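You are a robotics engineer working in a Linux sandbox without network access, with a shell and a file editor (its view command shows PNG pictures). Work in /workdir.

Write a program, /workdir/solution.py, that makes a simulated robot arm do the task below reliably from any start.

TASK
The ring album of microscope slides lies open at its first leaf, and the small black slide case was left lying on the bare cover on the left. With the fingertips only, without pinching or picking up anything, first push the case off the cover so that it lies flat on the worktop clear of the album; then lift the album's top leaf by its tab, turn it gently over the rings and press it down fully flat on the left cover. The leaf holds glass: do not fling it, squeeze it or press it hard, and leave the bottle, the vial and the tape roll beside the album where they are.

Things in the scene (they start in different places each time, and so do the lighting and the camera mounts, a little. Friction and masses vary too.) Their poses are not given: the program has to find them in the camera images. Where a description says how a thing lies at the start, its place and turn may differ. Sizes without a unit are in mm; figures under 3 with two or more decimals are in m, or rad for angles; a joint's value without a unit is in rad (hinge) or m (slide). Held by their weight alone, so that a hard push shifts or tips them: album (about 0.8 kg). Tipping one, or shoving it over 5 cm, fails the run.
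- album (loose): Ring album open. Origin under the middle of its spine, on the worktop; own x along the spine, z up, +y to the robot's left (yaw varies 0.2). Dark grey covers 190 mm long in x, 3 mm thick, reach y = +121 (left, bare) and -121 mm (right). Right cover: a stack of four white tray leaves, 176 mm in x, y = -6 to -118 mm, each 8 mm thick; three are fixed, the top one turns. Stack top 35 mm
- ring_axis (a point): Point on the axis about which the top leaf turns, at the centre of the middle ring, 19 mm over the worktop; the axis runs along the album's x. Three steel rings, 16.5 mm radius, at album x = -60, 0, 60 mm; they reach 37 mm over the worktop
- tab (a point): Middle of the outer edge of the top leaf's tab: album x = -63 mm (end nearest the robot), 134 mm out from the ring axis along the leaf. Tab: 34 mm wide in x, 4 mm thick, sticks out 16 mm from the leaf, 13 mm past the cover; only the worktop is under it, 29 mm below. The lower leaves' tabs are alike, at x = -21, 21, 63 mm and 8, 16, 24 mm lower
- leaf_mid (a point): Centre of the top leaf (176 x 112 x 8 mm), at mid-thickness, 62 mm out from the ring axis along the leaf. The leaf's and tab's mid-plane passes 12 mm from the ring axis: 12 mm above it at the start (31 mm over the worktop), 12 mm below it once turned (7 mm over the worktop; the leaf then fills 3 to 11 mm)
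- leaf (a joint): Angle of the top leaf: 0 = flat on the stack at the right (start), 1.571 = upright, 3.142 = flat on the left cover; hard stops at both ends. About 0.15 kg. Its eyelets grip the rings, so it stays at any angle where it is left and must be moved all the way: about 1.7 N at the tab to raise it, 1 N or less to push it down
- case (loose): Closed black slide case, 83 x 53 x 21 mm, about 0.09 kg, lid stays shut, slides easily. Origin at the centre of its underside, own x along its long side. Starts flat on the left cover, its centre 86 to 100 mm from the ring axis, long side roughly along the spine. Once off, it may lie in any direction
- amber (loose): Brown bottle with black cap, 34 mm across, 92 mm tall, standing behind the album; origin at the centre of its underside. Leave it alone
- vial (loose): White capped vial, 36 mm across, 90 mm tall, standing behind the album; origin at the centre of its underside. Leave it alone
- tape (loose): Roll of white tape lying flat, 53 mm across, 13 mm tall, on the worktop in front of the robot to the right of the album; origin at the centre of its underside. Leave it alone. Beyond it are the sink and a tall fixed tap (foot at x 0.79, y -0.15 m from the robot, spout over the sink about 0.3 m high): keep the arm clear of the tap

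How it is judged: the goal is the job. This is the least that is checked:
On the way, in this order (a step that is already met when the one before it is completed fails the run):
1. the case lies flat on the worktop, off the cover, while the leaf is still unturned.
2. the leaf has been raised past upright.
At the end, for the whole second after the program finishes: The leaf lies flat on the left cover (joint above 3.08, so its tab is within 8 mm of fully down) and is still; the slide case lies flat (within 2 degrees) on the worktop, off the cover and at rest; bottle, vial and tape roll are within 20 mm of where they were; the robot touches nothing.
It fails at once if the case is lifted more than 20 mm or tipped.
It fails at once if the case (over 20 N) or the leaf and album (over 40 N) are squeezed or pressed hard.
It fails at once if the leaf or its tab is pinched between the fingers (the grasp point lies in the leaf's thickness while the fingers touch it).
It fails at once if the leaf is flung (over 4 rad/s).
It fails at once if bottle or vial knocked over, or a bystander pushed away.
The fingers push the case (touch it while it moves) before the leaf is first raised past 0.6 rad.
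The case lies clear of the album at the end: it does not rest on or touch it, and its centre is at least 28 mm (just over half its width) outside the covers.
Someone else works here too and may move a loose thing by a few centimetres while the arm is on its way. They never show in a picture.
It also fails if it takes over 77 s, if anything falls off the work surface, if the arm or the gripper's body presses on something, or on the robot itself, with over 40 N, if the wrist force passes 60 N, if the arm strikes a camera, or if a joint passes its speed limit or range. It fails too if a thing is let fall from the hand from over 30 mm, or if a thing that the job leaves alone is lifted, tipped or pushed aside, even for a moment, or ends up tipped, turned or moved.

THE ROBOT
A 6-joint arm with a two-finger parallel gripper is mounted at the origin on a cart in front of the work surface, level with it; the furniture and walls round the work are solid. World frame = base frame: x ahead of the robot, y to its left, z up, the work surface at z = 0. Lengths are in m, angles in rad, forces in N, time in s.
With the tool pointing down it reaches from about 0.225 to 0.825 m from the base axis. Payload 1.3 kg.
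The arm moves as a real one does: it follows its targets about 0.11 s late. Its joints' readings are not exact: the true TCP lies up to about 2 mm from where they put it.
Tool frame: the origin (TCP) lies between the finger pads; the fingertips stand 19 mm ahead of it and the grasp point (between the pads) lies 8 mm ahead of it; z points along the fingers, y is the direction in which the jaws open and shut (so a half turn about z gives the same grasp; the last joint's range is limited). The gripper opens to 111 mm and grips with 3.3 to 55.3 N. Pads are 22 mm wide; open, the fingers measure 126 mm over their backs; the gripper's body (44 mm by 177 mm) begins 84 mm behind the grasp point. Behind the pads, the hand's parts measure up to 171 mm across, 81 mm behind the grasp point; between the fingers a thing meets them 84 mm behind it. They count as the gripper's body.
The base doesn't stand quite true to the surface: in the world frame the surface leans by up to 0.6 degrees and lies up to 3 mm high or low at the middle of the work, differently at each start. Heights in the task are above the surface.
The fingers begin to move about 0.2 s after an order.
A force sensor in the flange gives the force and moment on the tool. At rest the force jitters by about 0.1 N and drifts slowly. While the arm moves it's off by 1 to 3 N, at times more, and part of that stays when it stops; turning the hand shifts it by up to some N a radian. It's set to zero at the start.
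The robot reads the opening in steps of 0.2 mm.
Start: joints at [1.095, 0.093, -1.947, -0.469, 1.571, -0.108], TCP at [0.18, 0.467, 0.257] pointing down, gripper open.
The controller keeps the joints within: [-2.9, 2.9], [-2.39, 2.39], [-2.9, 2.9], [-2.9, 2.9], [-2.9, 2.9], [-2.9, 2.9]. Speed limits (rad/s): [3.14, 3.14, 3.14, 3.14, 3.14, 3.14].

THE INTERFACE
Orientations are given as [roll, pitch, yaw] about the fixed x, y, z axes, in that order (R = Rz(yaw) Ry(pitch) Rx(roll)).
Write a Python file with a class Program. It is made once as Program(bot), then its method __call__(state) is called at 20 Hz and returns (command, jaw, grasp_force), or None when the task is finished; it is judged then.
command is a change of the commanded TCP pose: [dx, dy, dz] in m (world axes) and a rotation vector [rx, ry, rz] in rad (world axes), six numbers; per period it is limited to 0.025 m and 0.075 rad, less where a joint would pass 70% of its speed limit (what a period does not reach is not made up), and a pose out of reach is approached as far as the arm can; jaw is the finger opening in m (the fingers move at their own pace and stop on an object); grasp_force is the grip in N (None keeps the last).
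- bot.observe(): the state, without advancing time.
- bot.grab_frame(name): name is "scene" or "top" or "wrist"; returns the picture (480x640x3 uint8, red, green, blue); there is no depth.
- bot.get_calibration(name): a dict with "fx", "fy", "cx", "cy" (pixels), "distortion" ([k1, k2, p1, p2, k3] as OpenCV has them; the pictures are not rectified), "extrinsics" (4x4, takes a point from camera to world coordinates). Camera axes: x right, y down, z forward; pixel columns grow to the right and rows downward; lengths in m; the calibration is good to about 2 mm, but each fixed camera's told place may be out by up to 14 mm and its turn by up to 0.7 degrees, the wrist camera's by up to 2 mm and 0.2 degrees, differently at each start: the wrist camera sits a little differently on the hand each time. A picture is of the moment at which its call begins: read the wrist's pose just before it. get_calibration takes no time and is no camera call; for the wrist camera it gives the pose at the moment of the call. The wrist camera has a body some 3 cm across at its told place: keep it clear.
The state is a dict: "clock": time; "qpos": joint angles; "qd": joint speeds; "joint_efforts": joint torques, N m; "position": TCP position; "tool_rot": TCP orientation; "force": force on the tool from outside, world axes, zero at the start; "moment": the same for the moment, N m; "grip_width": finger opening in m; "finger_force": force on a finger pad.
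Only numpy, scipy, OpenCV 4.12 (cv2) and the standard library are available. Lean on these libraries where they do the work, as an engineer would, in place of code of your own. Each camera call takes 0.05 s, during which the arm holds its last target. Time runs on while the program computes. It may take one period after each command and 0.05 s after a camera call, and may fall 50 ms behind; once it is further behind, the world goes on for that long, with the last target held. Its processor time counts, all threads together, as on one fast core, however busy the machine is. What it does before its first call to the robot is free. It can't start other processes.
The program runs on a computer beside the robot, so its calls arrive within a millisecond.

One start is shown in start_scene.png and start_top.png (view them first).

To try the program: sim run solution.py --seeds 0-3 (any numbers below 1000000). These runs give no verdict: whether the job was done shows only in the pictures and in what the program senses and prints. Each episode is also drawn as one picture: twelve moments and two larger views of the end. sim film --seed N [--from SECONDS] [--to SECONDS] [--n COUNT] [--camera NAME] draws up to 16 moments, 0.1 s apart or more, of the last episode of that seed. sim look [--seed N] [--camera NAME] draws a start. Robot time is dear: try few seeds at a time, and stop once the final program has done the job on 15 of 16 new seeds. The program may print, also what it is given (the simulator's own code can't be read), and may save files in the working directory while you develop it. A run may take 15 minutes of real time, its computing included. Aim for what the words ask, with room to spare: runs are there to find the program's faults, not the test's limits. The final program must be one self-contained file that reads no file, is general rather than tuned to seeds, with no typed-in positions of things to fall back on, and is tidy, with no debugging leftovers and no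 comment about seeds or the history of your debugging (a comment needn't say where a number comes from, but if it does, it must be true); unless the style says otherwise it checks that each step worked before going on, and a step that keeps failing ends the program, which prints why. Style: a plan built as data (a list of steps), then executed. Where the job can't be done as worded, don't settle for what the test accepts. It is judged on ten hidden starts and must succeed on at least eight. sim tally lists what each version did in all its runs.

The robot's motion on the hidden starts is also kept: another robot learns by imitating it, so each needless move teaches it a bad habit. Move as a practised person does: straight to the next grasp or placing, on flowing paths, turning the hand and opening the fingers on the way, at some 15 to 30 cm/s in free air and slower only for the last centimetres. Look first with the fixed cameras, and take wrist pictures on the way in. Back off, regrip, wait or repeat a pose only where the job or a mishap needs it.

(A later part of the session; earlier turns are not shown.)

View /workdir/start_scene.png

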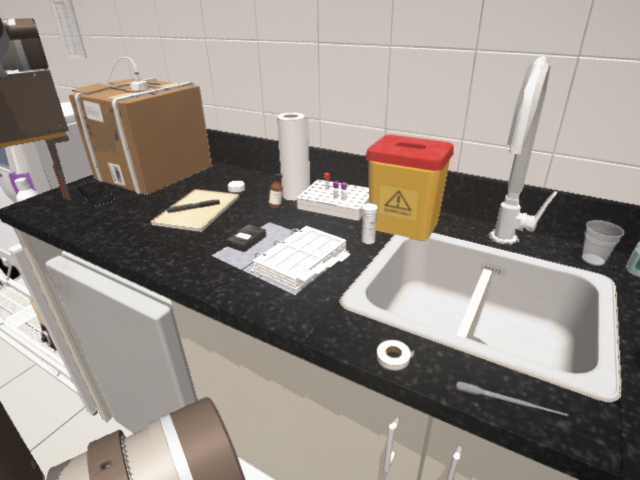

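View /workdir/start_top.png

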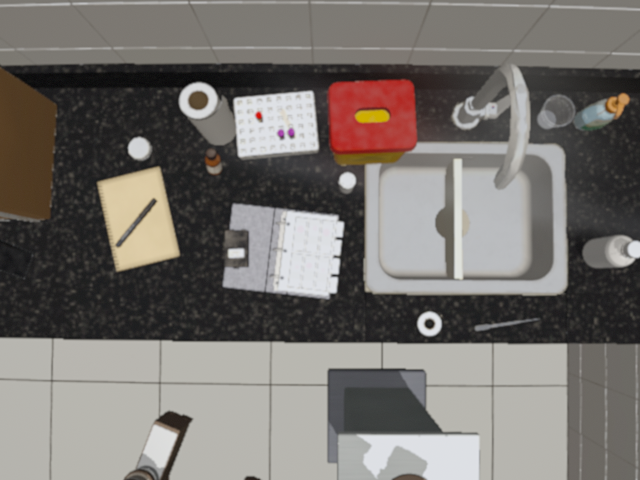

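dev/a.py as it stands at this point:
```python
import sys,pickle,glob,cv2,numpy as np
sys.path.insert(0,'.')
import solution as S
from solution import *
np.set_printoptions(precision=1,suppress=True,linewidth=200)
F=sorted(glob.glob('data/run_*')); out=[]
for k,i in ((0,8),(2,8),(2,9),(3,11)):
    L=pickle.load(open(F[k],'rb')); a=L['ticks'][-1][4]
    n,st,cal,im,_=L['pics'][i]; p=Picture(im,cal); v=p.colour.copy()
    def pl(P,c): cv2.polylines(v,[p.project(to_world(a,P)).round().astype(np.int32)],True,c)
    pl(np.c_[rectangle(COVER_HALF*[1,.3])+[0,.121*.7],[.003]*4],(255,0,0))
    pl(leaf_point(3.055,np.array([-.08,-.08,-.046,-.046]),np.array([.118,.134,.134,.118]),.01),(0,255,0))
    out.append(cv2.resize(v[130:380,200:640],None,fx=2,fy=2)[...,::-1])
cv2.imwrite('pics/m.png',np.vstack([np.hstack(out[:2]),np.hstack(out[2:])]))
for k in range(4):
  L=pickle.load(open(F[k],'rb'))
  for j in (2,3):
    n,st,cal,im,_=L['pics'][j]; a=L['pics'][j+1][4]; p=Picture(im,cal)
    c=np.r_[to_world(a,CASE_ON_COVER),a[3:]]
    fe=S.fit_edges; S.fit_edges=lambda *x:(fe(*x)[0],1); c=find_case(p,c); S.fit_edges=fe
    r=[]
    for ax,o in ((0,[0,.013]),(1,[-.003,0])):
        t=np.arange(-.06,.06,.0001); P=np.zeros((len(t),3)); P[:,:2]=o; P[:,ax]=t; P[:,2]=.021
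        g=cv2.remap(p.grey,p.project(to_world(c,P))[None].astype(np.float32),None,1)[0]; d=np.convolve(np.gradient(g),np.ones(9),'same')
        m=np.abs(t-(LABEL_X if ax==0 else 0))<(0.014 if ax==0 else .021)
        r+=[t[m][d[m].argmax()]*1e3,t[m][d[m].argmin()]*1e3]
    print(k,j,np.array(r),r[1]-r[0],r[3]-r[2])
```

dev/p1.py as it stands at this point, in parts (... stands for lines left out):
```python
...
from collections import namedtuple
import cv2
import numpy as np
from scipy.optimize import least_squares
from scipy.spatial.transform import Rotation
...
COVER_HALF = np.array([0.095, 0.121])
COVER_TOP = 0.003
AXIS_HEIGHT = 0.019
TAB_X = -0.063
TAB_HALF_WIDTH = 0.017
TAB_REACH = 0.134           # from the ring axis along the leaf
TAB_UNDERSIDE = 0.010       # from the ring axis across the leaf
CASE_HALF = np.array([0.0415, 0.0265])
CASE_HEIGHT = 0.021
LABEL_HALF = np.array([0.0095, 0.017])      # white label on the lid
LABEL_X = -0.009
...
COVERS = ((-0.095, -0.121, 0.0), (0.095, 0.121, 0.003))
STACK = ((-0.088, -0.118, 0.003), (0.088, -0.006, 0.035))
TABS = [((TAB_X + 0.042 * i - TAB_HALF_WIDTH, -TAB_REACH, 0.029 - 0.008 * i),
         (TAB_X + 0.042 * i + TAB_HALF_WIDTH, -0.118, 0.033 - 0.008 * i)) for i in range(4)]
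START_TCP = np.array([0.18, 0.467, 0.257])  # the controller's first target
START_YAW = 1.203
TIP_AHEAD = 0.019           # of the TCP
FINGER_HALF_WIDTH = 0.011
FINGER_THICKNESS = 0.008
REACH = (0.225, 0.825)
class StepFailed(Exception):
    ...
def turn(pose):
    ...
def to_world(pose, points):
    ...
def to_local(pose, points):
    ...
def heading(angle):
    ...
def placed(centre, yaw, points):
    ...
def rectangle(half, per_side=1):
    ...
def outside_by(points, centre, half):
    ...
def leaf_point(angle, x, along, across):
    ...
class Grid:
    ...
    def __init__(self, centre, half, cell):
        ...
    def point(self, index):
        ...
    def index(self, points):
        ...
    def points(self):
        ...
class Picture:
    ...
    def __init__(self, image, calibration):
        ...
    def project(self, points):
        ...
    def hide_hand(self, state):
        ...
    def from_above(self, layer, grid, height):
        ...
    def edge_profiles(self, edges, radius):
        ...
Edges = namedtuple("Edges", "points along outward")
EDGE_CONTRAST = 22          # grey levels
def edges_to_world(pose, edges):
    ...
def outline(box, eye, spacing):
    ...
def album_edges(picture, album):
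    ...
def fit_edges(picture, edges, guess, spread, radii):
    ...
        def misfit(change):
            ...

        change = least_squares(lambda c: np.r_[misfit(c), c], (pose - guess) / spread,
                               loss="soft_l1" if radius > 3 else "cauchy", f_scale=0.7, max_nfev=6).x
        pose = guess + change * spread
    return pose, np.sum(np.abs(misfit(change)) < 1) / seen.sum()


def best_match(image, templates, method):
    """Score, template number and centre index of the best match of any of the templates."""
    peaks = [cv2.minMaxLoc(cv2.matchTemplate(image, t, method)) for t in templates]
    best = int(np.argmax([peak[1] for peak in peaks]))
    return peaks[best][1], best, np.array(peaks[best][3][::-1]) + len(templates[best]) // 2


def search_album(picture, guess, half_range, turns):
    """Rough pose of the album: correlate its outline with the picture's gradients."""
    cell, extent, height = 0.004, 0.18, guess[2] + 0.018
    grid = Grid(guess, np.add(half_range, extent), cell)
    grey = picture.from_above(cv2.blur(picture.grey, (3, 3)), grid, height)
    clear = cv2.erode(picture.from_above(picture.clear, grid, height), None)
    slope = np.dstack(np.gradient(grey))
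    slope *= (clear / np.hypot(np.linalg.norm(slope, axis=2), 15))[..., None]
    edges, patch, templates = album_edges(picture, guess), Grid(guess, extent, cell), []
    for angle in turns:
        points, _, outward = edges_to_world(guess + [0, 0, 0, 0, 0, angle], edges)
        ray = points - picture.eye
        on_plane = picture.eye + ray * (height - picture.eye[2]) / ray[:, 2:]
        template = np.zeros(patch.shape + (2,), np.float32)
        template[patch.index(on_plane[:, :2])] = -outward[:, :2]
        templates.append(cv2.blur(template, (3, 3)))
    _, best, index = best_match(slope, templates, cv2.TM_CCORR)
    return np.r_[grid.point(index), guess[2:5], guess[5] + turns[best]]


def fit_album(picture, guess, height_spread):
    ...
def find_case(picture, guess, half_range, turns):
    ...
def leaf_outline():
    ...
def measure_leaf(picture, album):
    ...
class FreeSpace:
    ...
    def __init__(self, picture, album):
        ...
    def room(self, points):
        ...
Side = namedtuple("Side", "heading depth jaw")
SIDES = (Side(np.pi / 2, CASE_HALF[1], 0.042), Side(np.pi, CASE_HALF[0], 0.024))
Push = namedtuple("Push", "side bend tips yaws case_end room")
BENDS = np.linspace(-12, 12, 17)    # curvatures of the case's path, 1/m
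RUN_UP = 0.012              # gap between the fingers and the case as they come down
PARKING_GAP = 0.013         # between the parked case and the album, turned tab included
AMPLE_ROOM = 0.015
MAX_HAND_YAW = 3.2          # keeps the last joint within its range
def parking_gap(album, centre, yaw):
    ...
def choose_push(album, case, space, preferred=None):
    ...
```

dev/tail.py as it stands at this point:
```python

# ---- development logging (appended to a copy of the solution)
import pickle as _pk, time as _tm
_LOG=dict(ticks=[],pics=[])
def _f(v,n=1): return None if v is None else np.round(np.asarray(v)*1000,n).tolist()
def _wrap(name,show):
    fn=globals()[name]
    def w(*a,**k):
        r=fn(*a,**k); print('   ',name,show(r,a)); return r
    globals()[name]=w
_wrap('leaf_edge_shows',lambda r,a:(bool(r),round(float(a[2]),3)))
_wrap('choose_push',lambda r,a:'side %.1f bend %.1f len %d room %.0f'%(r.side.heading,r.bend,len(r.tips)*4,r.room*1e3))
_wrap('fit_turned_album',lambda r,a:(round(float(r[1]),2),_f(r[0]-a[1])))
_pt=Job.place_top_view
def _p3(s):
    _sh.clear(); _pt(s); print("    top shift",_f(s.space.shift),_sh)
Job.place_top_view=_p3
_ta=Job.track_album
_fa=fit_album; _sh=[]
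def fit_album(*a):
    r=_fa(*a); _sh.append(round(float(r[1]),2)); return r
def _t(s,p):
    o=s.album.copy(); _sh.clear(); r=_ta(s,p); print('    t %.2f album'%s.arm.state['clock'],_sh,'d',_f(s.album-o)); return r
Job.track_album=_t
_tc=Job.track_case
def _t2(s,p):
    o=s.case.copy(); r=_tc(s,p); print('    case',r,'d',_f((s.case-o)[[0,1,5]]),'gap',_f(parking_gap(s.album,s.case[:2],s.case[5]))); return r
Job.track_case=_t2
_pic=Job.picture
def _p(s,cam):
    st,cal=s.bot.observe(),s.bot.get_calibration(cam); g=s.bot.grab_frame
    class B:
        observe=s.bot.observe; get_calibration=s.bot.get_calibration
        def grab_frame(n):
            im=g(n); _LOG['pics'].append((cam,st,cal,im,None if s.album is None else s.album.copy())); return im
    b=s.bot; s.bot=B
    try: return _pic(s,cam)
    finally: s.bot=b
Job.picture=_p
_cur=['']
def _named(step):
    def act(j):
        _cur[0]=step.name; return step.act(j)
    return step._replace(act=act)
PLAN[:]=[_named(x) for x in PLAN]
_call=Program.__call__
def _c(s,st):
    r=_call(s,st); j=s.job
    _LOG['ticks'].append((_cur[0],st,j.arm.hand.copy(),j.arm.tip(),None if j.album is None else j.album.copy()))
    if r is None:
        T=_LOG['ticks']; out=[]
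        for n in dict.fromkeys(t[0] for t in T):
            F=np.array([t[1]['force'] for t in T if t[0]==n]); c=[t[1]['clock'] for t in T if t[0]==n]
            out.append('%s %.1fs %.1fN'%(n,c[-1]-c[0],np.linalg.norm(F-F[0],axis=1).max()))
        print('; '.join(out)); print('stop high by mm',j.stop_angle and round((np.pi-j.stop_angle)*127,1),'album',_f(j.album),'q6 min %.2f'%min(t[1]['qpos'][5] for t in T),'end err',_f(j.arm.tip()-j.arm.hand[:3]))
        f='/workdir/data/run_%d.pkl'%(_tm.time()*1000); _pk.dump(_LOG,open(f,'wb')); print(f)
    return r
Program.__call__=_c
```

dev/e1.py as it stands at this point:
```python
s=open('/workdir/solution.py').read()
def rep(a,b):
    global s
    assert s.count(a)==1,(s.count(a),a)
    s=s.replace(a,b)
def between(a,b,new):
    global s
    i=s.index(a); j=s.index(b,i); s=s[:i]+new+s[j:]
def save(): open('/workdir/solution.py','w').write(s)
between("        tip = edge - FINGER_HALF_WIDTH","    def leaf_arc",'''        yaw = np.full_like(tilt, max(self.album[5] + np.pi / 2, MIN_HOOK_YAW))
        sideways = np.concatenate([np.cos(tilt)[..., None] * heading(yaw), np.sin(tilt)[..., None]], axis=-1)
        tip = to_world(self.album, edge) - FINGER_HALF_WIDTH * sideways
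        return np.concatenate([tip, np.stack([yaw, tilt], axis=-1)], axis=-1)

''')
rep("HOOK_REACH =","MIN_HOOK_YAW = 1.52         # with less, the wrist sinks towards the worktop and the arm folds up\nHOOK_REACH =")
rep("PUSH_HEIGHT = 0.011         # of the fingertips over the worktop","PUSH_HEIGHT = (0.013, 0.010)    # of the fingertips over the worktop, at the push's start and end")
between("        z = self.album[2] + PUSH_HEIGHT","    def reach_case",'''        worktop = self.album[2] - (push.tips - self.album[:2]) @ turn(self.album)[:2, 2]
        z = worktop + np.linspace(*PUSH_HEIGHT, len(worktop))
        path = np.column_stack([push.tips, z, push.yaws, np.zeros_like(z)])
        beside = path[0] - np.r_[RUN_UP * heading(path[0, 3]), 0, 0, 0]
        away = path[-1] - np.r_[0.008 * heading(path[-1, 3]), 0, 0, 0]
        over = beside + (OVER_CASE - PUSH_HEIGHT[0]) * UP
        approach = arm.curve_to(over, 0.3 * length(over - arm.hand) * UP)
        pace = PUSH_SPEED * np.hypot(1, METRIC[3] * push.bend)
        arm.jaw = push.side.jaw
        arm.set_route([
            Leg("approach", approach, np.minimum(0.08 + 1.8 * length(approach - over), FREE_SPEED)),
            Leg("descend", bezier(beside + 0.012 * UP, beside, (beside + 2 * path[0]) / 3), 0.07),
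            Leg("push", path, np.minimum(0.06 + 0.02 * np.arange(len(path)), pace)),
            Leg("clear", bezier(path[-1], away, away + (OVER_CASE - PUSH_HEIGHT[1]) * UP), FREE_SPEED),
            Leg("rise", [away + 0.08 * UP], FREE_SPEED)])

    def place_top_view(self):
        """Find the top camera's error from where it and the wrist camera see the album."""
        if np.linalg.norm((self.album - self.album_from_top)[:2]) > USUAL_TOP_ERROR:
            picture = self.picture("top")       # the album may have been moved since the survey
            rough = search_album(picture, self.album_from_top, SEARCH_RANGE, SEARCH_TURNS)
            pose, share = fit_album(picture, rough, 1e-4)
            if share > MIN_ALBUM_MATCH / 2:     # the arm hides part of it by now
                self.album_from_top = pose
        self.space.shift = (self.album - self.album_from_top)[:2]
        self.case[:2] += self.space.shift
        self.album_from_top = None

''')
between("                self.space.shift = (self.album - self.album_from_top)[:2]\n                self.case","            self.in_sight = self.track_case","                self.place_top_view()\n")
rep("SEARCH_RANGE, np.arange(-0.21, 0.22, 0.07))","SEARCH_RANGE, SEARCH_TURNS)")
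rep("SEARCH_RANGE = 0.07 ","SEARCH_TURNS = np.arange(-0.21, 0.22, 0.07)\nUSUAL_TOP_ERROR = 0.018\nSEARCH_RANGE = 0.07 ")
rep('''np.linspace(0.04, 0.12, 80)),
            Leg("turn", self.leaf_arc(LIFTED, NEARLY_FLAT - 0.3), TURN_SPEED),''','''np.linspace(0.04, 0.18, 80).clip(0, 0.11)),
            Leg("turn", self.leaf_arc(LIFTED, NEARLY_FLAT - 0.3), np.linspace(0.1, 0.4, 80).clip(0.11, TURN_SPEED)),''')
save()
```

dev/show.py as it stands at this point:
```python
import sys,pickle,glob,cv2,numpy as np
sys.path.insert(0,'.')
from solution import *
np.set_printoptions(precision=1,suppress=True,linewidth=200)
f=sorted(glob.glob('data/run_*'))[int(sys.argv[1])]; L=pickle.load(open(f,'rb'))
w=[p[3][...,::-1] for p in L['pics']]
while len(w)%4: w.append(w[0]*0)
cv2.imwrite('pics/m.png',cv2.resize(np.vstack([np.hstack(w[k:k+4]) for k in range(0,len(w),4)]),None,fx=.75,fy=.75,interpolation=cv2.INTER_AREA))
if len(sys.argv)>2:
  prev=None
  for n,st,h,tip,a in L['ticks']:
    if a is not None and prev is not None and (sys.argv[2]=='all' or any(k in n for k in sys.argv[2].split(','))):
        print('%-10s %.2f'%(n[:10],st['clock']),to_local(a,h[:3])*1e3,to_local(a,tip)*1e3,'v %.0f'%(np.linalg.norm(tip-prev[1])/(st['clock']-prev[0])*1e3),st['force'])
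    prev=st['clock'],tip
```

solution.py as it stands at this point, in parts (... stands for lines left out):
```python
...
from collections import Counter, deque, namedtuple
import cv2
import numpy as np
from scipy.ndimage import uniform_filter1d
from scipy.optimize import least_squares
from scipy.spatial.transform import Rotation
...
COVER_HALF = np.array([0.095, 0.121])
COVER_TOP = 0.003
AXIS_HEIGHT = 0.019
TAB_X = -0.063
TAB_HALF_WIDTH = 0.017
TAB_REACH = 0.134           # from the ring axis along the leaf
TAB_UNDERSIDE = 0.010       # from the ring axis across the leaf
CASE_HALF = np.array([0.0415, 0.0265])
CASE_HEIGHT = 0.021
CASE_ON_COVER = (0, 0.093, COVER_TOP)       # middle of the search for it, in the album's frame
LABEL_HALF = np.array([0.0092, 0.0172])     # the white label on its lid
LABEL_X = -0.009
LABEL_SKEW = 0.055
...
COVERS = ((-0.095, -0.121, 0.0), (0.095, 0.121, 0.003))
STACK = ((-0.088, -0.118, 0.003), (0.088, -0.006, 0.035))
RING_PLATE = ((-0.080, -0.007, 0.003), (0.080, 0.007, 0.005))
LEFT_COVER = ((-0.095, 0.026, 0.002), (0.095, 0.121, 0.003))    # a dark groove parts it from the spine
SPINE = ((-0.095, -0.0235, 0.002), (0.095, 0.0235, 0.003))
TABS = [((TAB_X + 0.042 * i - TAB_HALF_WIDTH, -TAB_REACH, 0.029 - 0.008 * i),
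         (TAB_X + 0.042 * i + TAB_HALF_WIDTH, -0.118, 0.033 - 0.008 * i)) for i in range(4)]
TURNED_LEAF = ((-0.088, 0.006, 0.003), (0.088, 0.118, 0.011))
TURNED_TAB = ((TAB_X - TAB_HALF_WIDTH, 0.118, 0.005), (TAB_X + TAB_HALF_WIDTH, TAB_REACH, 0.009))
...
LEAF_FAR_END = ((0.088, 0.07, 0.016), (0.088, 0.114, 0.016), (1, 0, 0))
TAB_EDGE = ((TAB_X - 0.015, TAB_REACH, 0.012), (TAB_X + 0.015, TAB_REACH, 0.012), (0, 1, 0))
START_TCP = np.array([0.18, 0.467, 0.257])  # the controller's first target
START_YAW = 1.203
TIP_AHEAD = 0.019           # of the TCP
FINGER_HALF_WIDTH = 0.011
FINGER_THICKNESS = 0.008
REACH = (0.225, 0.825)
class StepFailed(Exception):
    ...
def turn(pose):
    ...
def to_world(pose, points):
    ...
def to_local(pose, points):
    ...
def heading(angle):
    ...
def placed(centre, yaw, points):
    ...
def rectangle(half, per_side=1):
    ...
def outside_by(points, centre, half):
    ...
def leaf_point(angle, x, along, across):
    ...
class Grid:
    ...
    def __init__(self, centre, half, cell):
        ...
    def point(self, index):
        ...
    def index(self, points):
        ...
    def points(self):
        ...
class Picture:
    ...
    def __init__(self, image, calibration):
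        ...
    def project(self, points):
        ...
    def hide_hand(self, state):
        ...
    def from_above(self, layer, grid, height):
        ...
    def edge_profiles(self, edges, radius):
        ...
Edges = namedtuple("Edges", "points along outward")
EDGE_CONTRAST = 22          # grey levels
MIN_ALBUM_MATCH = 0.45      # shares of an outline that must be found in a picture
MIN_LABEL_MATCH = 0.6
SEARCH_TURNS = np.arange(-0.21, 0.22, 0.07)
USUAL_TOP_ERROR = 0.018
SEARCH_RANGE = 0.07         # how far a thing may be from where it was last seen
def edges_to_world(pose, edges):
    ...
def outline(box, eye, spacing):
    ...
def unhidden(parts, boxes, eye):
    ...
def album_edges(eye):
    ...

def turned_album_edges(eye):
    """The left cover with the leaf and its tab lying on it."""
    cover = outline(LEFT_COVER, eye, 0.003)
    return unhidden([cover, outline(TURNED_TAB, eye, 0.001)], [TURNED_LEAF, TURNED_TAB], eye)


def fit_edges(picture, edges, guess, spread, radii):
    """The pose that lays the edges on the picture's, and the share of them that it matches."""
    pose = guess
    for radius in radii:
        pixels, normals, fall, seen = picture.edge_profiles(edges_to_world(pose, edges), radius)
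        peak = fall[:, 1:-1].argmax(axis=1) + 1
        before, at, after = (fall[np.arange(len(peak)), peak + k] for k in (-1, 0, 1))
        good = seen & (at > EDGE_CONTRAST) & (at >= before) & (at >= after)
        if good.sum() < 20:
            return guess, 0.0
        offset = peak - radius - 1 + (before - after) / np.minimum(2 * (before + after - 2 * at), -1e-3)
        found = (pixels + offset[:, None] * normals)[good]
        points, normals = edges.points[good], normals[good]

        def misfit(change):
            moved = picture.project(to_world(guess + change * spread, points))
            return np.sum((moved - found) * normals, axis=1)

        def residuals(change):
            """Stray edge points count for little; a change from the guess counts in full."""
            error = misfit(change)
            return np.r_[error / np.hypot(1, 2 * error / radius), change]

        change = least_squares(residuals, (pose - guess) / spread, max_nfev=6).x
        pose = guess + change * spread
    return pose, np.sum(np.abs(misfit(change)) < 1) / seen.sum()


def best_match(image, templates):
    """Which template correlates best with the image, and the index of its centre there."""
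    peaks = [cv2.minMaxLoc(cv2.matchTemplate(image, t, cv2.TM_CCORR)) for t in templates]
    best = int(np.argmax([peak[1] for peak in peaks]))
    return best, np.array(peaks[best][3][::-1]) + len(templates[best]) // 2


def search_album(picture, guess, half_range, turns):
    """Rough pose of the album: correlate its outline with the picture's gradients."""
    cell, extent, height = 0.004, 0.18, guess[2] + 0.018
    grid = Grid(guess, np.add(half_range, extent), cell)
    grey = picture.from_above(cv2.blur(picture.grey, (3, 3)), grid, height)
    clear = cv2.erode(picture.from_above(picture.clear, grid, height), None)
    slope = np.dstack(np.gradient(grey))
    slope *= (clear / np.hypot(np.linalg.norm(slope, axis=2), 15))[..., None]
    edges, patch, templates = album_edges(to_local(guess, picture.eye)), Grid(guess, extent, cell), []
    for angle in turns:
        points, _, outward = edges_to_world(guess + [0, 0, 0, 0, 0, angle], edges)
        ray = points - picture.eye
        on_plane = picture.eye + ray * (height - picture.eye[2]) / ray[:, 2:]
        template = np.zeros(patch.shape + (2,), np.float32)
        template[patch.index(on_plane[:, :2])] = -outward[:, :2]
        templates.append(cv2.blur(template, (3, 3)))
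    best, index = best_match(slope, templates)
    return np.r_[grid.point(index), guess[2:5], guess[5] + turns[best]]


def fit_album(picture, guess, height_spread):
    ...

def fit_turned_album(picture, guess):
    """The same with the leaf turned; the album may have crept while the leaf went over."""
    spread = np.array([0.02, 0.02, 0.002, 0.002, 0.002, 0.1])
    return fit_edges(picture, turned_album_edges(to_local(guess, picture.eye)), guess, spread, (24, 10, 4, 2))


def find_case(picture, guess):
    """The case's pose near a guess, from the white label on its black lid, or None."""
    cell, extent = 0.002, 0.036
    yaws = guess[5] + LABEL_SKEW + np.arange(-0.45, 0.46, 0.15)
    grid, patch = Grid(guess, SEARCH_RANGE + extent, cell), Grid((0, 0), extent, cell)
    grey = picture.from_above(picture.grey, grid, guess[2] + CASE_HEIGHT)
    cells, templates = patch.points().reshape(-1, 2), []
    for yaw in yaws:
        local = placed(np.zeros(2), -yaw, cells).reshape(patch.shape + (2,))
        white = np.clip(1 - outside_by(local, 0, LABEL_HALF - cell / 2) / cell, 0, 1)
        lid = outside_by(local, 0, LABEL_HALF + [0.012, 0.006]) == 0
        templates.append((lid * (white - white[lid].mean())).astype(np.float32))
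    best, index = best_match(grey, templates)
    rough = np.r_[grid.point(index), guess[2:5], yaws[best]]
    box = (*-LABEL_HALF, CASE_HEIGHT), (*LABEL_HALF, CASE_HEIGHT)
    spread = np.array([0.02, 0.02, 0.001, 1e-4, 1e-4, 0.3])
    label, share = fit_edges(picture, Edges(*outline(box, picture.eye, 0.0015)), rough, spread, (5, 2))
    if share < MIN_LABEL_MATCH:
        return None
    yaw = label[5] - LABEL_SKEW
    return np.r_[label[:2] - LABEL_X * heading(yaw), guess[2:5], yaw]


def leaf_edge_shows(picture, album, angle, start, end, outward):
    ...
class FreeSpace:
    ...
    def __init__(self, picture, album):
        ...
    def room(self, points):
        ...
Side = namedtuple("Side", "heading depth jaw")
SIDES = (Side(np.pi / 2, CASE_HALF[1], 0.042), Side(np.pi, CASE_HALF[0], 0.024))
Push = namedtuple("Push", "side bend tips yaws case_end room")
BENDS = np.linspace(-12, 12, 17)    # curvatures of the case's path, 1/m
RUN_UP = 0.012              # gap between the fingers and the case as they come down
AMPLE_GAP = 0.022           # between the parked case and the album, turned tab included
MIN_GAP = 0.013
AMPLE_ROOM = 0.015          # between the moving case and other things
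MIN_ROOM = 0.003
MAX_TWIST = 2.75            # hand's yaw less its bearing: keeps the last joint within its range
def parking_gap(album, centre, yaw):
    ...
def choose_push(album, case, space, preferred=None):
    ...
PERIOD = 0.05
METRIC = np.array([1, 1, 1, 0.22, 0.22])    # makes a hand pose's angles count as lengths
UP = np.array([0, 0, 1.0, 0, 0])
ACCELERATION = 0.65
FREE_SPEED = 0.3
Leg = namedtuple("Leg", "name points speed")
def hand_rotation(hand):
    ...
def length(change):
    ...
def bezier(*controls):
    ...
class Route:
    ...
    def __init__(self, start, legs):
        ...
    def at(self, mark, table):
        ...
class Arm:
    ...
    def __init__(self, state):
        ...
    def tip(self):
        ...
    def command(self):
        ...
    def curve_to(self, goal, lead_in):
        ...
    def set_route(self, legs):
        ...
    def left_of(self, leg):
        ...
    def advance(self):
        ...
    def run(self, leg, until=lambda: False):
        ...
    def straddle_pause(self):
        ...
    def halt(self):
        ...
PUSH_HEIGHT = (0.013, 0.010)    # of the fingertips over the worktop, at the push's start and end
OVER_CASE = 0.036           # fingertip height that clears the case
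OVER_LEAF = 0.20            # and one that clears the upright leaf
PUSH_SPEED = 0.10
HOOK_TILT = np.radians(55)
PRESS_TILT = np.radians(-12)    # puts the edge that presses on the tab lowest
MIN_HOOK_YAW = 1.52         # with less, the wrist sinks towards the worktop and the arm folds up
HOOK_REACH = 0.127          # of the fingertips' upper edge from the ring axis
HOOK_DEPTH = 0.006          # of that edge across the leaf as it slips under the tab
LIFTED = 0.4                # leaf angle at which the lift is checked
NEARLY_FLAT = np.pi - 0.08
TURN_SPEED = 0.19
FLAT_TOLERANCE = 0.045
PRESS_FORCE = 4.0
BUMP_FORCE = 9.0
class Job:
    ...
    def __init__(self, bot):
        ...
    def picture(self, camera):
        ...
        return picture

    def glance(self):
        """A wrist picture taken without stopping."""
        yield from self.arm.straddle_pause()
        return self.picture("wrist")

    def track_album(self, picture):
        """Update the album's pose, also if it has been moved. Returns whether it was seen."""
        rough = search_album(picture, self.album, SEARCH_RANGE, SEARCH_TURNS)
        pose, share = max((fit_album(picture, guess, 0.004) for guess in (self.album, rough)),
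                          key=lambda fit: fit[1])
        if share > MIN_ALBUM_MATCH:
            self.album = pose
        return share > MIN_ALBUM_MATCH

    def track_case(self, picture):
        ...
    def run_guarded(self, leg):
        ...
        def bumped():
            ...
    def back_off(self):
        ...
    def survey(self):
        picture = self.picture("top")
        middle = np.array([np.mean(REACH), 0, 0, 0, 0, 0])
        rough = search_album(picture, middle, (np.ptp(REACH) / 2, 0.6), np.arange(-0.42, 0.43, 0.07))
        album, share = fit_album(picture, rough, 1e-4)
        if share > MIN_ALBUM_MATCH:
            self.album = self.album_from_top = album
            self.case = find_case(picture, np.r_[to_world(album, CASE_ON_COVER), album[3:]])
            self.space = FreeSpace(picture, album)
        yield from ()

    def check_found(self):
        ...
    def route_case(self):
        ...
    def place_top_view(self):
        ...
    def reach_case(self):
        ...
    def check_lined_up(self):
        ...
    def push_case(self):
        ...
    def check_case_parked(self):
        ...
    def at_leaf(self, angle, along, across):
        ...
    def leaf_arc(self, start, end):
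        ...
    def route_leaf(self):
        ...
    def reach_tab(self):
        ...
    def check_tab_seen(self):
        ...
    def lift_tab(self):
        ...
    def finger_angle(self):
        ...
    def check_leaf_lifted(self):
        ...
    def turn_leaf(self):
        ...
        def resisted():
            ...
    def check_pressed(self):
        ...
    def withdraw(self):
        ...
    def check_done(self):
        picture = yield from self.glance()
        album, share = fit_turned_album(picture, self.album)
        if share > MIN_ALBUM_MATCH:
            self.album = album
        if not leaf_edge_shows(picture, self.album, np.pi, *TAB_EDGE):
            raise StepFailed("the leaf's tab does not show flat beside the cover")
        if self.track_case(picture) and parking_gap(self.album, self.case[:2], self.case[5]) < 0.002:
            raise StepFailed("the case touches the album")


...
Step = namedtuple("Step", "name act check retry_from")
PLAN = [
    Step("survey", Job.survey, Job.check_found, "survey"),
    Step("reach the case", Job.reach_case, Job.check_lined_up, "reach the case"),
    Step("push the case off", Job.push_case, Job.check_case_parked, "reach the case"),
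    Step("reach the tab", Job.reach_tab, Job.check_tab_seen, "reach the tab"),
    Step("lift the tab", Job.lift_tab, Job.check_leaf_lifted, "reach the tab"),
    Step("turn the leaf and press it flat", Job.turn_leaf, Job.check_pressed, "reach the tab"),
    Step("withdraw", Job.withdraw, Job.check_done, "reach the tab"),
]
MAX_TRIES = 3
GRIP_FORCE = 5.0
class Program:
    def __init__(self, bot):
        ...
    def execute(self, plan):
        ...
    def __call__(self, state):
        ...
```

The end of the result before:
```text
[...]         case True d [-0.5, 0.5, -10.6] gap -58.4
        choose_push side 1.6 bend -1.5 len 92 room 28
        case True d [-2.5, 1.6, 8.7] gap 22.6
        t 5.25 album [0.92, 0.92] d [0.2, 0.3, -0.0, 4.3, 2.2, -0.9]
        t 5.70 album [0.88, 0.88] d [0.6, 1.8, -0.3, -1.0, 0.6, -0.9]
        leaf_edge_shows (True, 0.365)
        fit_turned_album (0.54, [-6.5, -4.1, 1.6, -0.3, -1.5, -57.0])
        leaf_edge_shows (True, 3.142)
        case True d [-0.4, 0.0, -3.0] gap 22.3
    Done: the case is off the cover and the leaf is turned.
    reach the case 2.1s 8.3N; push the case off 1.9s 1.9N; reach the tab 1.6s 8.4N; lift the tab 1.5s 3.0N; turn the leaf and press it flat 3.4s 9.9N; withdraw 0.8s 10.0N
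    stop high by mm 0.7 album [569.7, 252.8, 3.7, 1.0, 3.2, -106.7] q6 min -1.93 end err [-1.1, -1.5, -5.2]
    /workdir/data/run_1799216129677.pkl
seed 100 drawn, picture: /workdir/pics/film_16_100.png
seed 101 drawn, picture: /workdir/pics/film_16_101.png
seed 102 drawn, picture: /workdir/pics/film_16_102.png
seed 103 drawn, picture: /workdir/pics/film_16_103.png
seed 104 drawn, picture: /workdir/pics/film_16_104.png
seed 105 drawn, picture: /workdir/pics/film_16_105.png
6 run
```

```bash
cd /workdir; cat > dev/a.py <<'E'
import sys,pickle,glob,cv2,numpy as np
sys.path.insert(0,'.')
import solution as S
from solution import *
np.set_printoptions(precision=1,suppress=True,linewidth=200)
out=[]
L=pickle.load(open('data/run_1799216108550.pkl','rb'))
out=[p[3][...,::-1] for p in L['pics'][1:6]]
for f in ('086252','110486','129677','093408'):
    L=pickle.load(open('data/run_1799216%s.pkl'%f,'rb')); n,st,cal,im,a0=L['pics'][-1]; a=L['ticks'][-1][4]
    p=Picture(im,cal); v=p.colour.copy()
    for q in p.project(edges_to_world(a,turned_album_edges(to_local(a,p.eye))).points): cv2.circle(v,tuple(q.round().astype(int)),1,(255,0,0))
    out.append(v[...,::-1])
cv2.imwrite('pics/m.png',np.vstack([np.hstack(out[k:k+3]) for k in (0,3,6)]))
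E
python3 dev/a.py
```

View /workdir/pics/m.png

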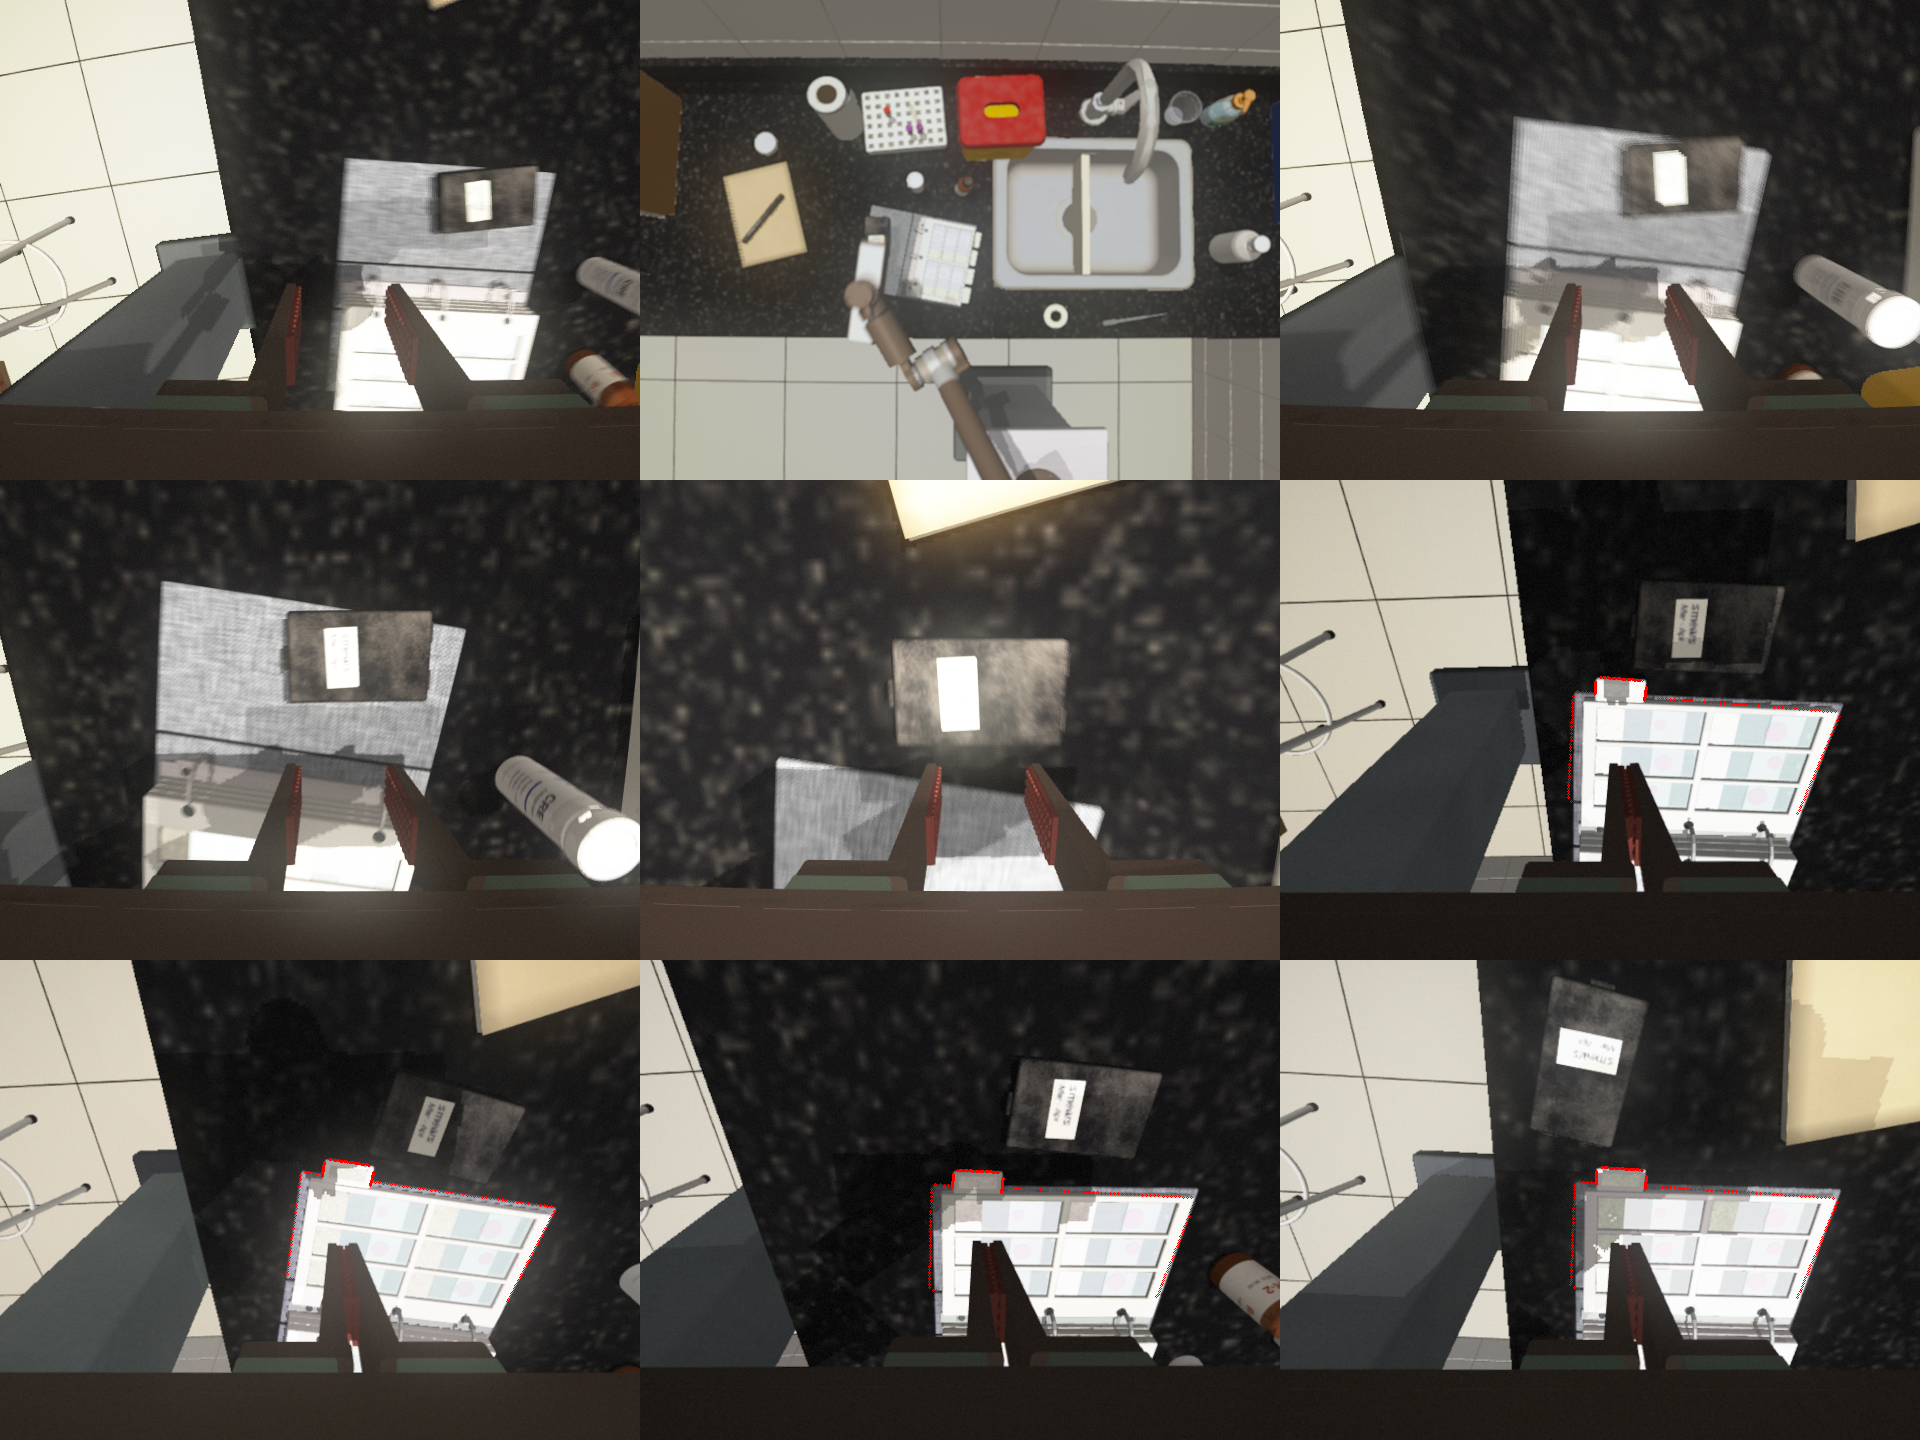

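```bash
cd /workdir; cat dev/ed.py - > dev/e1.py <<'E'
between("def fit_edges","def best_match",'''def fit_edges(picture, edges, guess, spread, radii):
    """The pose that lays the edges on the picture's, and the share of them that it matches.

    Blur and overexposure make bright things look larger, so that growth is fitted as well.
    """
    change = np.zeros(7)        # of the pose in units of its spread, then the growth in pixels
    for radius in radii:
        pose = guess + change[:6] * spread
        pixels, normals, fall, seen = picture.edge_profiles(edges_to_world(pose, edges), radius)
        peak = fall[:, 1:-1].argmax(axis=1) + 1
        before, at, after = (fall[np.arange(len(peak)), peak + k] for k in (-1, 0, 1))
        good = seen & (at > EDGE_CONTRAST) & (at >= before) & (at >= after)
        if good.sum() < 20:
            return guess, 0.0
        offset = peak - radius - 1 + (before - after) / np.minimum(2 * (before + after - 2 * at), -1e-3)
        found = (pixels + offset[:, None] * normals)[good]
        points, normals = edges.points[good], normals[good]

        def misfit(change):
            moved = picture.project(to_world(guess + change[:6] * spread, points))
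            return np.sum((moved - found) * normals, axis=1) + change[6]

        def residuals(change):
            """Stray edge points count for little; a change from the guess counts in full."""
            error = misfit(change)
            return np.r_[error / np.hypot(1, 2 * error / radius), change]

        change = least_squares(residuals, change, max_nfev=5).x
    return guess + change[:6] * spread, np.sum(np.abs(misfit(change)) < 1.3) / seen.sum()


''')
rep('''def best_match(image, templates):''','''def best_match(image, templates, method):''')
rep("cv2.matchTemplate(image, t, cv2.TM_CCORR)","cv2.matchTemplate(image, t, method)")
rep("best_match(slope, templates)","best_match(slope, templates, cv2.TM_CCORR)")
rep("best_match(grey, templates)","best_match(grey, templates, cv2.TM_CCOEFF_NORMED)")
rep("cell, extent = 0.002, 0.036","cell, extent = 0.002, 0.024")
between("        lid = outside_by","    best, index = best_match(grey","        templates.append(white.astype(np.float32))\n")
rep("rough, spread, (5, 2))","rough, spread, (6, 3))")
rep("def search_album(picture, guess, half_range, turns):","def search_album(picture, model, guess, half_range=SEARCH_RANGE, turns=SEARCH_TURNS):")
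rep("album_edges(to_local(guess, picture.eye)), Grid","model(to_local(guess, picture.eye)), Grid")
between("def fit_album","def find_case",'''def fit_album(picture, model, guess, height_spread):
    """The album's pose near a guess, and the share of the model's outline that matches."""
    spread = np.array([0.02, 0.02, height_spread, height_spread / 2, height_spread / 2, 0.1])
    return fit_edges(picture, model(to_local(guess, picture.eye)), guess, spread, (7, 4, 3))


''')
between("    cover = outline(LEFT_COVER, eye, 0.003)","def fit_edges",'''    parts = [outline(LEFT_COVER, eye, 0.004), outline(TURNED_LEAF, eye, 0.004), outline(TURNED_TAB, eye, 0.001)]
    return unhidden(parts, [TURNED_LEAF, TURNED_TAB], eye)


''')
between("    def track_album","        if share > MIN_ALBUM_MATCH:\n            self.album = pose",'''    def track_album(self, picture, model=album_edges):
        """Update the album's pose, also if it has been moved. Returns whether it was seen."""
        guesses = self.album, search_album(picture, model, self.album)
        pose, share = max((fit_album(picture, model, guess, 0.003) for guess in guesses),
                          key=lambda fit: fit[1])
''')
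rep("search_album(picture, middle, (np.ptp(REACH) / 2, 0.6), np.arange(-0.42, 0.43, 0.07))","search_album(picture, album_edges, middle, (np.ptp(REACH) / 2, 0.6),\n                             np.arange(-0.42, 0.43, 0.07))")
rep("album, share = fit_album(picture, rough, 1e-4)","album, share = fit_album(picture, album_edges, rough, 1e-4)")
rep("search_album(picture, self.album_from_top, SEARCH_RANGE, SEARCH_TURNS)","search_album(picture, album_edges, self.album_from_top)")
rep("pose, share = fit_album(picture, rough, 1e-4)","pose, share = fit_album(picture, album_edges, rough, 1e-4)")
between("        album, share = fit_turned_album","        if not leaf_edge_shows(picture, self.album, np.pi","        self.track_album(picture, turned_album_edges)     # it creeps a little as the leaf goes over\n")
save()
E
python3 dev/e1.py; sed -i '/fit_turned_album/d; s/def _t(s,p):/def _t(s,p,*m):/; s/r=_ta(s,p);/r=_ta(s,p,*m);/' dev/tail.py
cat > dev/replay.py <<'E'
import sys,pickle,glob,time
sys.path.insert(0,'.')
import solution as S
from solution import *
np.set_printoptions(precision=1,suppress=True,linewidth=200)
fe=S.fit_edges; sh=[]
def w(*a):
    o=fe(*a); sh.append(round(float(o[1]),2)); return o
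S.fit_edges=w
for f in sorted(glob.glob('data/run_*'))[int(sys.argv[1]):]:
  L=pickle.load(open(f,'rb')); print(f); j=Job.__new__(Job); j.picture=lambda c:Picture(L['pics'][0][3],L['pics'][0][2]); list(j.survey())
  W=[p for p in L['pics'] if p[0]=='wrist']
  if len(W)!=8: W=W[:4]
  for i,(n,st,cal,im,a) in enumerate(W):
    p=Picture(im,cal); p.hide_hand(st); sh.clear(); o=j.album.copy(); t=time.process_time(); s=''
    if i in (0,1,2,4,5): j.track_album(p)
    if i==7: j.track_album(p,turned_album_edges); s=str(leaf_edge_shows(p,j.album,np.pi,*TAB_EDGE))
    d=j.album-o
    if i==6:
        m=lambda e:unhidden([outline(COVERS,e,.004)]+[outline(t,e,.002) for t in TABS[1:]],[STACK]+TABS,e)
        d=fit_album(p,m,j.album,.001)[0]-o
    if i==3: 
        j.case[:2]=to_world(np.r_[st['position'],st['tool_rot']],[.05,0,0])[:2]; j.case[5]=st['tool_rot'][2]-(np.pi/2 if abs(st['grip_width']-.042)<.005 else np.pi)
    c=j.case.copy()
    if i in (0,1,2,3,7): j.track_case(p); s+=' case %s'%((j.case-c)[[0,1,5]]*1e3)
    print('  ',i,d*1e3,sh,s,'%.0fms'%((time.process_time()-t)*1e3))
E
OMP_NUM_THREADS=1 python3 dev/replay.py 4
```

```text
data/run_1799215934052.pkl
   0 [  6.9   2.4  -0.5  -0.6   0.9 -11. ] [0.96, 0.96, 1.0]  case [ 8.   3.7 -0.8] 73ms
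   1 [ 0.1  0.7  1.1 -0.6  1.1  0.3] [0.99, 0.99, 1.0]  case [ 0.1  0.6 -1.4] 68ms
   2 [ 0.3  0.1  0.1 -0.6  1.1 -0.8] [0.99, 0.99, 1.0]  case [0.2 0.1 1.9] 73ms
   3 [0. 0. 0. 0. 0. 0.] [1.0]  case [-1.4 -7.   2.4] 13ms
   4 [ 0.2  1.  -0.3  1.1  4.   1. ] [0.96, 0.96]  58ms
   5 [0.3 0.9 0.5 0.4 1.4 3. ] [0.96, 0.96]  61ms
   6 [-0.1 -0.5 -0.3 -0.1  0.2 -0.2] [0.91]  17ms
   7 [  0.1  -0.8  -0.5   0.    0.6 -36.5] [0.85, 0.84, 1.0] True case [-0.4  0.1  0.1] 67ms
data/run_1799215936659.pkl
   0 [-9.  -3.9  4.3  0.4  0.5  7.1] [0.27, 0.88, 1.0]  case [-9.6 -4.5 16. ] 46ms
   1 [0.4 1.  0.3 0.6 0.5 0.2] [0.88, 0.88, 1.0]  case [ 0.3  1.1 -3.8] 47ms
   2 [-0.1  0.7  0.7  0.2  0.1  0.7] [0.82, 0.82, 1.0]  case [ 0.2  0.5 -0.4] 56ms
   3 [0. 0. 0. 0. 0. 0.] [1.0]  case [  5.4   1.9 -24. ] 11ms
   4 [-1.7 -1.9 -2.6  2.3  2.3  0.6] [0.97, 0.97]  45ms
   5 [0.2 0.5 0.6 1.3 1.8 1.7] [0.97, 0.97]  41ms
   6 [-0.1 -0.4  0.3  0.1  0.1  3.4] [0.97]  13ms
   7 [  1.6   3.    1.3   0.3   0.3 -18.9] [0.93, 0.93, 1.0] True case [-0.8  0.2 -0.3] 48ms
data/run_1799215938539.pkl
   0 [ 4.5  5.   1.7 -0.   0.9 -2.4] [0.91, 0.91, 1.0]  case [ 4.8  4.5 -3.2] 76ms
   1 [ 0.1  0.2 -0.2 -0.1  2.  -1.7] [0.9, 0.9, 1.0]  case [0.4 0.4 2.5] 71ms
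   2 [-0.2  0.3  1.1 -0.2  0.4  0.4] [0.9, 0.9, 1.0]  case [ 0.2  0.2 -0. ] 78ms
   3 [0. 0. 0. 0. 0. 0.] [1.0]  case [-2.2  9.2 -6. ] 17ms
   4 [ 1.  -0.1 -1.2  0.7  2.5 -1.6] [0.95, 0.95]  55ms
   5 [0.2 0.2 1.4 0.8 2.5 2.1] [0.98, 0.98]  71ms
   6 [0.1 0.  0.3 0.  0.1 4.7] [0.92]  21ms
   7 [  0.2  -1.3  -1.6   0.    0.3 -10.8] [0.86, 0.85, 1.0] True case [-0.1  0.3 -1.8] 72ms
data/run_1799216083723.pkl
   0 [-16.7  -8.3  -2.3  -0.1   0.3  -6.5] [0.09, 0.99, 1.0]  case [-15.7  -9.   -7.5] 57ms
   1 [ 0.4  0.4 -0.6 -0.1  0.1  0.2] [0.99, 0.99, 1.0]  case [0.2 0.5 2.6] 63ms
   2 [ 0.2  0.2 -0.1 -0.1 -0.1  0.6] [0.98, 0.98, 1.0]  case [ 0.1  0.2 -0.4] 75ms
   3 [0. 0. 0. 0. 0. 0.] [1.0]  case [-2.  -5.3  1.7] 14ms
   4 [ 0.4  1.4  0.8  4.4  0.7 -1.4] [0.86, 0.86]  60ms
   5 [0.3 0.3 1.  2.1 1.1 0.5] [0.88, 0.88]  59ms
   6 [-0.4 -0.1  0.5  0.   0.1 -3.7] [0.9]  13ms
   7 [  0.3   1.5  -1.6   0.3   0.3 -55.9] [0.87, 0.87, 1.0] True case [-0.  -0.5  2.5] 63ms
data/run_1799216086252.pkl
   0 [-4.7  2.3 -1.6 -0.8  0.  -2. ] [0.93, 0.93, 1.0]  case [-4.5  2.9  4.3] 59ms
   1 [ 0.6  0.5 -0.4 -0.6  0.1 -0.8] [0.87, 0.87, 1.0]  case [ 0.7  0.4 -3.1] 63ms
   2 [ 0.6  0.2 -0.4 -0.7 -0.1  0.2] [0.85, 0.85, 1.0]  case [0.4 0.2 0.1] 62ms
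   3 [0. 0. 0. 0. 0. 0.] [1.0]  case [  3.  -14.2  -6.3] 9ms
   4 [ 0.1  0.3 -1.1  0.1 -2.2  1.5] [0.91, 0.91]  44ms
   5 [-0.1  0.1  1.2 -0.6 -1.5  1.2] [0.97, 0.97]  48ms
   6 [ 0.  -0.7  0.1  0.2 -0.1 -0.4] [0.96]  15ms
   7 [  1.1   3.7   0.5  -0.4   0.  -49.8] [0.39, 0.8, 1.0] True case [-0.1 -0.2 -1.8] 80ms
data/run_1799216093408.pkl
   0 [ -2.5 -22.5  -2.2   1.4  -0.2 -10.1] [0.45, 0.91, 1.0]  case [ -1.3 -22.2 -15.9] 72ms
   1 [ 0.1  0.8  0.1  0.1 -0.   0.7] [0.97, 0.97, 1.0]  case [-0.1  1.  -1. ] 71ms
   2 [-0.2  0.3  0.4  0.  -0.2  0.6] [0.95, 0.95, 1.0]  case [0.2 0.4 0. ] 72ms
   3 [0. 0. 0. 0. 0. 0.] [1.0]  case [  2.    7.6 -23.9] 11ms
   4 [-0.1 -2.5 -1.2 -0.2  0.5  0.8] [0.96, 0.95]  63ms
   5 [ 0.3  0.6  0.5 -0.5  0.7  0.4] [0.97, 0.97]  61ms
   6 [ 0.1 -0.4  0.4  0.1  0.   5.7] [0.97]  21ms
   7 [  0.3   1.7   1.3  -0.    0.3 -28.9] [0.86, 0.86, 1.0] True case [ 0.5  0.3 -1.3] 74ms
data/run_1799216108550.pkl
   0 [ 4.4 18.1  2.1  0.2 -1.   4.5] [0.45, 0.81, 0.82]  case [ 4.2 16.6 -0.8] 67ms
   1 [  0.1   0.6   4.9  -0.2  -0.2 -10.4] [0.7, 0.71, 0.96]  case [0.4 1.1 3.8] 71ms
   2 [-1.2  0.6 -7.3 -0.3  0.3  2.1] [0.85, 0.85, 1.0]  case [-0.5  1.7 -7.6] 72ms
   3 [0. 0. 0. 0. 0. 0.] [1.0]  case [-3.8 -7.2 -2.7] 15ms
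data/run_1799216110486.pkl
   0 [11.2 -6.2  0.4 -0.   0.7 -9.4] [0.56, 0.89, 1.0]  case [12.2 -5.8 -8.9] 74ms
   1 [-0.4  1.2  1.1 -0.2  0.6 -0.1] [0.93, 0.93, 1.0]  case [-0.3  1.   2.9] 73ms
   2 [ 0.3  0.2 -0.3 -0.1  0.4  0.8] [0.88, 0.88, 1.0]  case [ 0.1  0.3 -1.1] 68ms
   3 [0. 0. 0. 0. 0. 0.] [1.0]  case [ -2.8 -10.   -1.2] 13ms
   4 [ 0.6  0.4 -1.4  3.9  2.5 -1. ] [0.91, 0.91]  62ms
   5 [0.5 0.3 0.5 1.8 2.4 0.2] [0.93, 0.92]  60ms
   6 [ 0.3  0.2 -0.4 -0.   0.1  7.5] [0.87]  18ms
   7 [  3.9   5.3   1.    0.4  -0.1 -36. ] [0.47, 0.85, 1.0] True case [ 0.3 -0.3 -1.7] 78ms
data/run_1799216129677.pkl
   0 [-14.3 -21.2   3.1  -0.5   0.3  10.4] [0.0, 0.97, 1.0]  case [-14.5 -21.    3.1] 38ms
   1 [-0.1 -0.   0.9 -0.6  0.5 -1.3] [0.97, 0.97, 1.0]  case [-0.1 -0.1  1.2] 52ms
   2 [-0.3  0.8 -1.  -0.4  0.7 -0.3] [1.0, 0.99, 1.0]  case [-0.4  0.8  0.6] 49ms
   3 [0. 0. 0. 0. 0. 0.] [1.0]  case [ 0.1 -8.8  0.2] 10ms
   4 [-0.2 -0.5  0.7  2.8  1.7 -1.5] [0.89, 0.89]  48ms
   5 [0.2 0.7 0.6 0.7 1.8 1.4] [0.97, 0.97]  65ms
   6 [-0.  -0.4  1.   0.   0.2  4.1] [0.98]  23ms
   7 [  0.    0.1  -1.4   0.1   0.6 -14.4] [0.86, 0.86, 1.0] True case [-0.3  0.6 -1.5] 71ms
```

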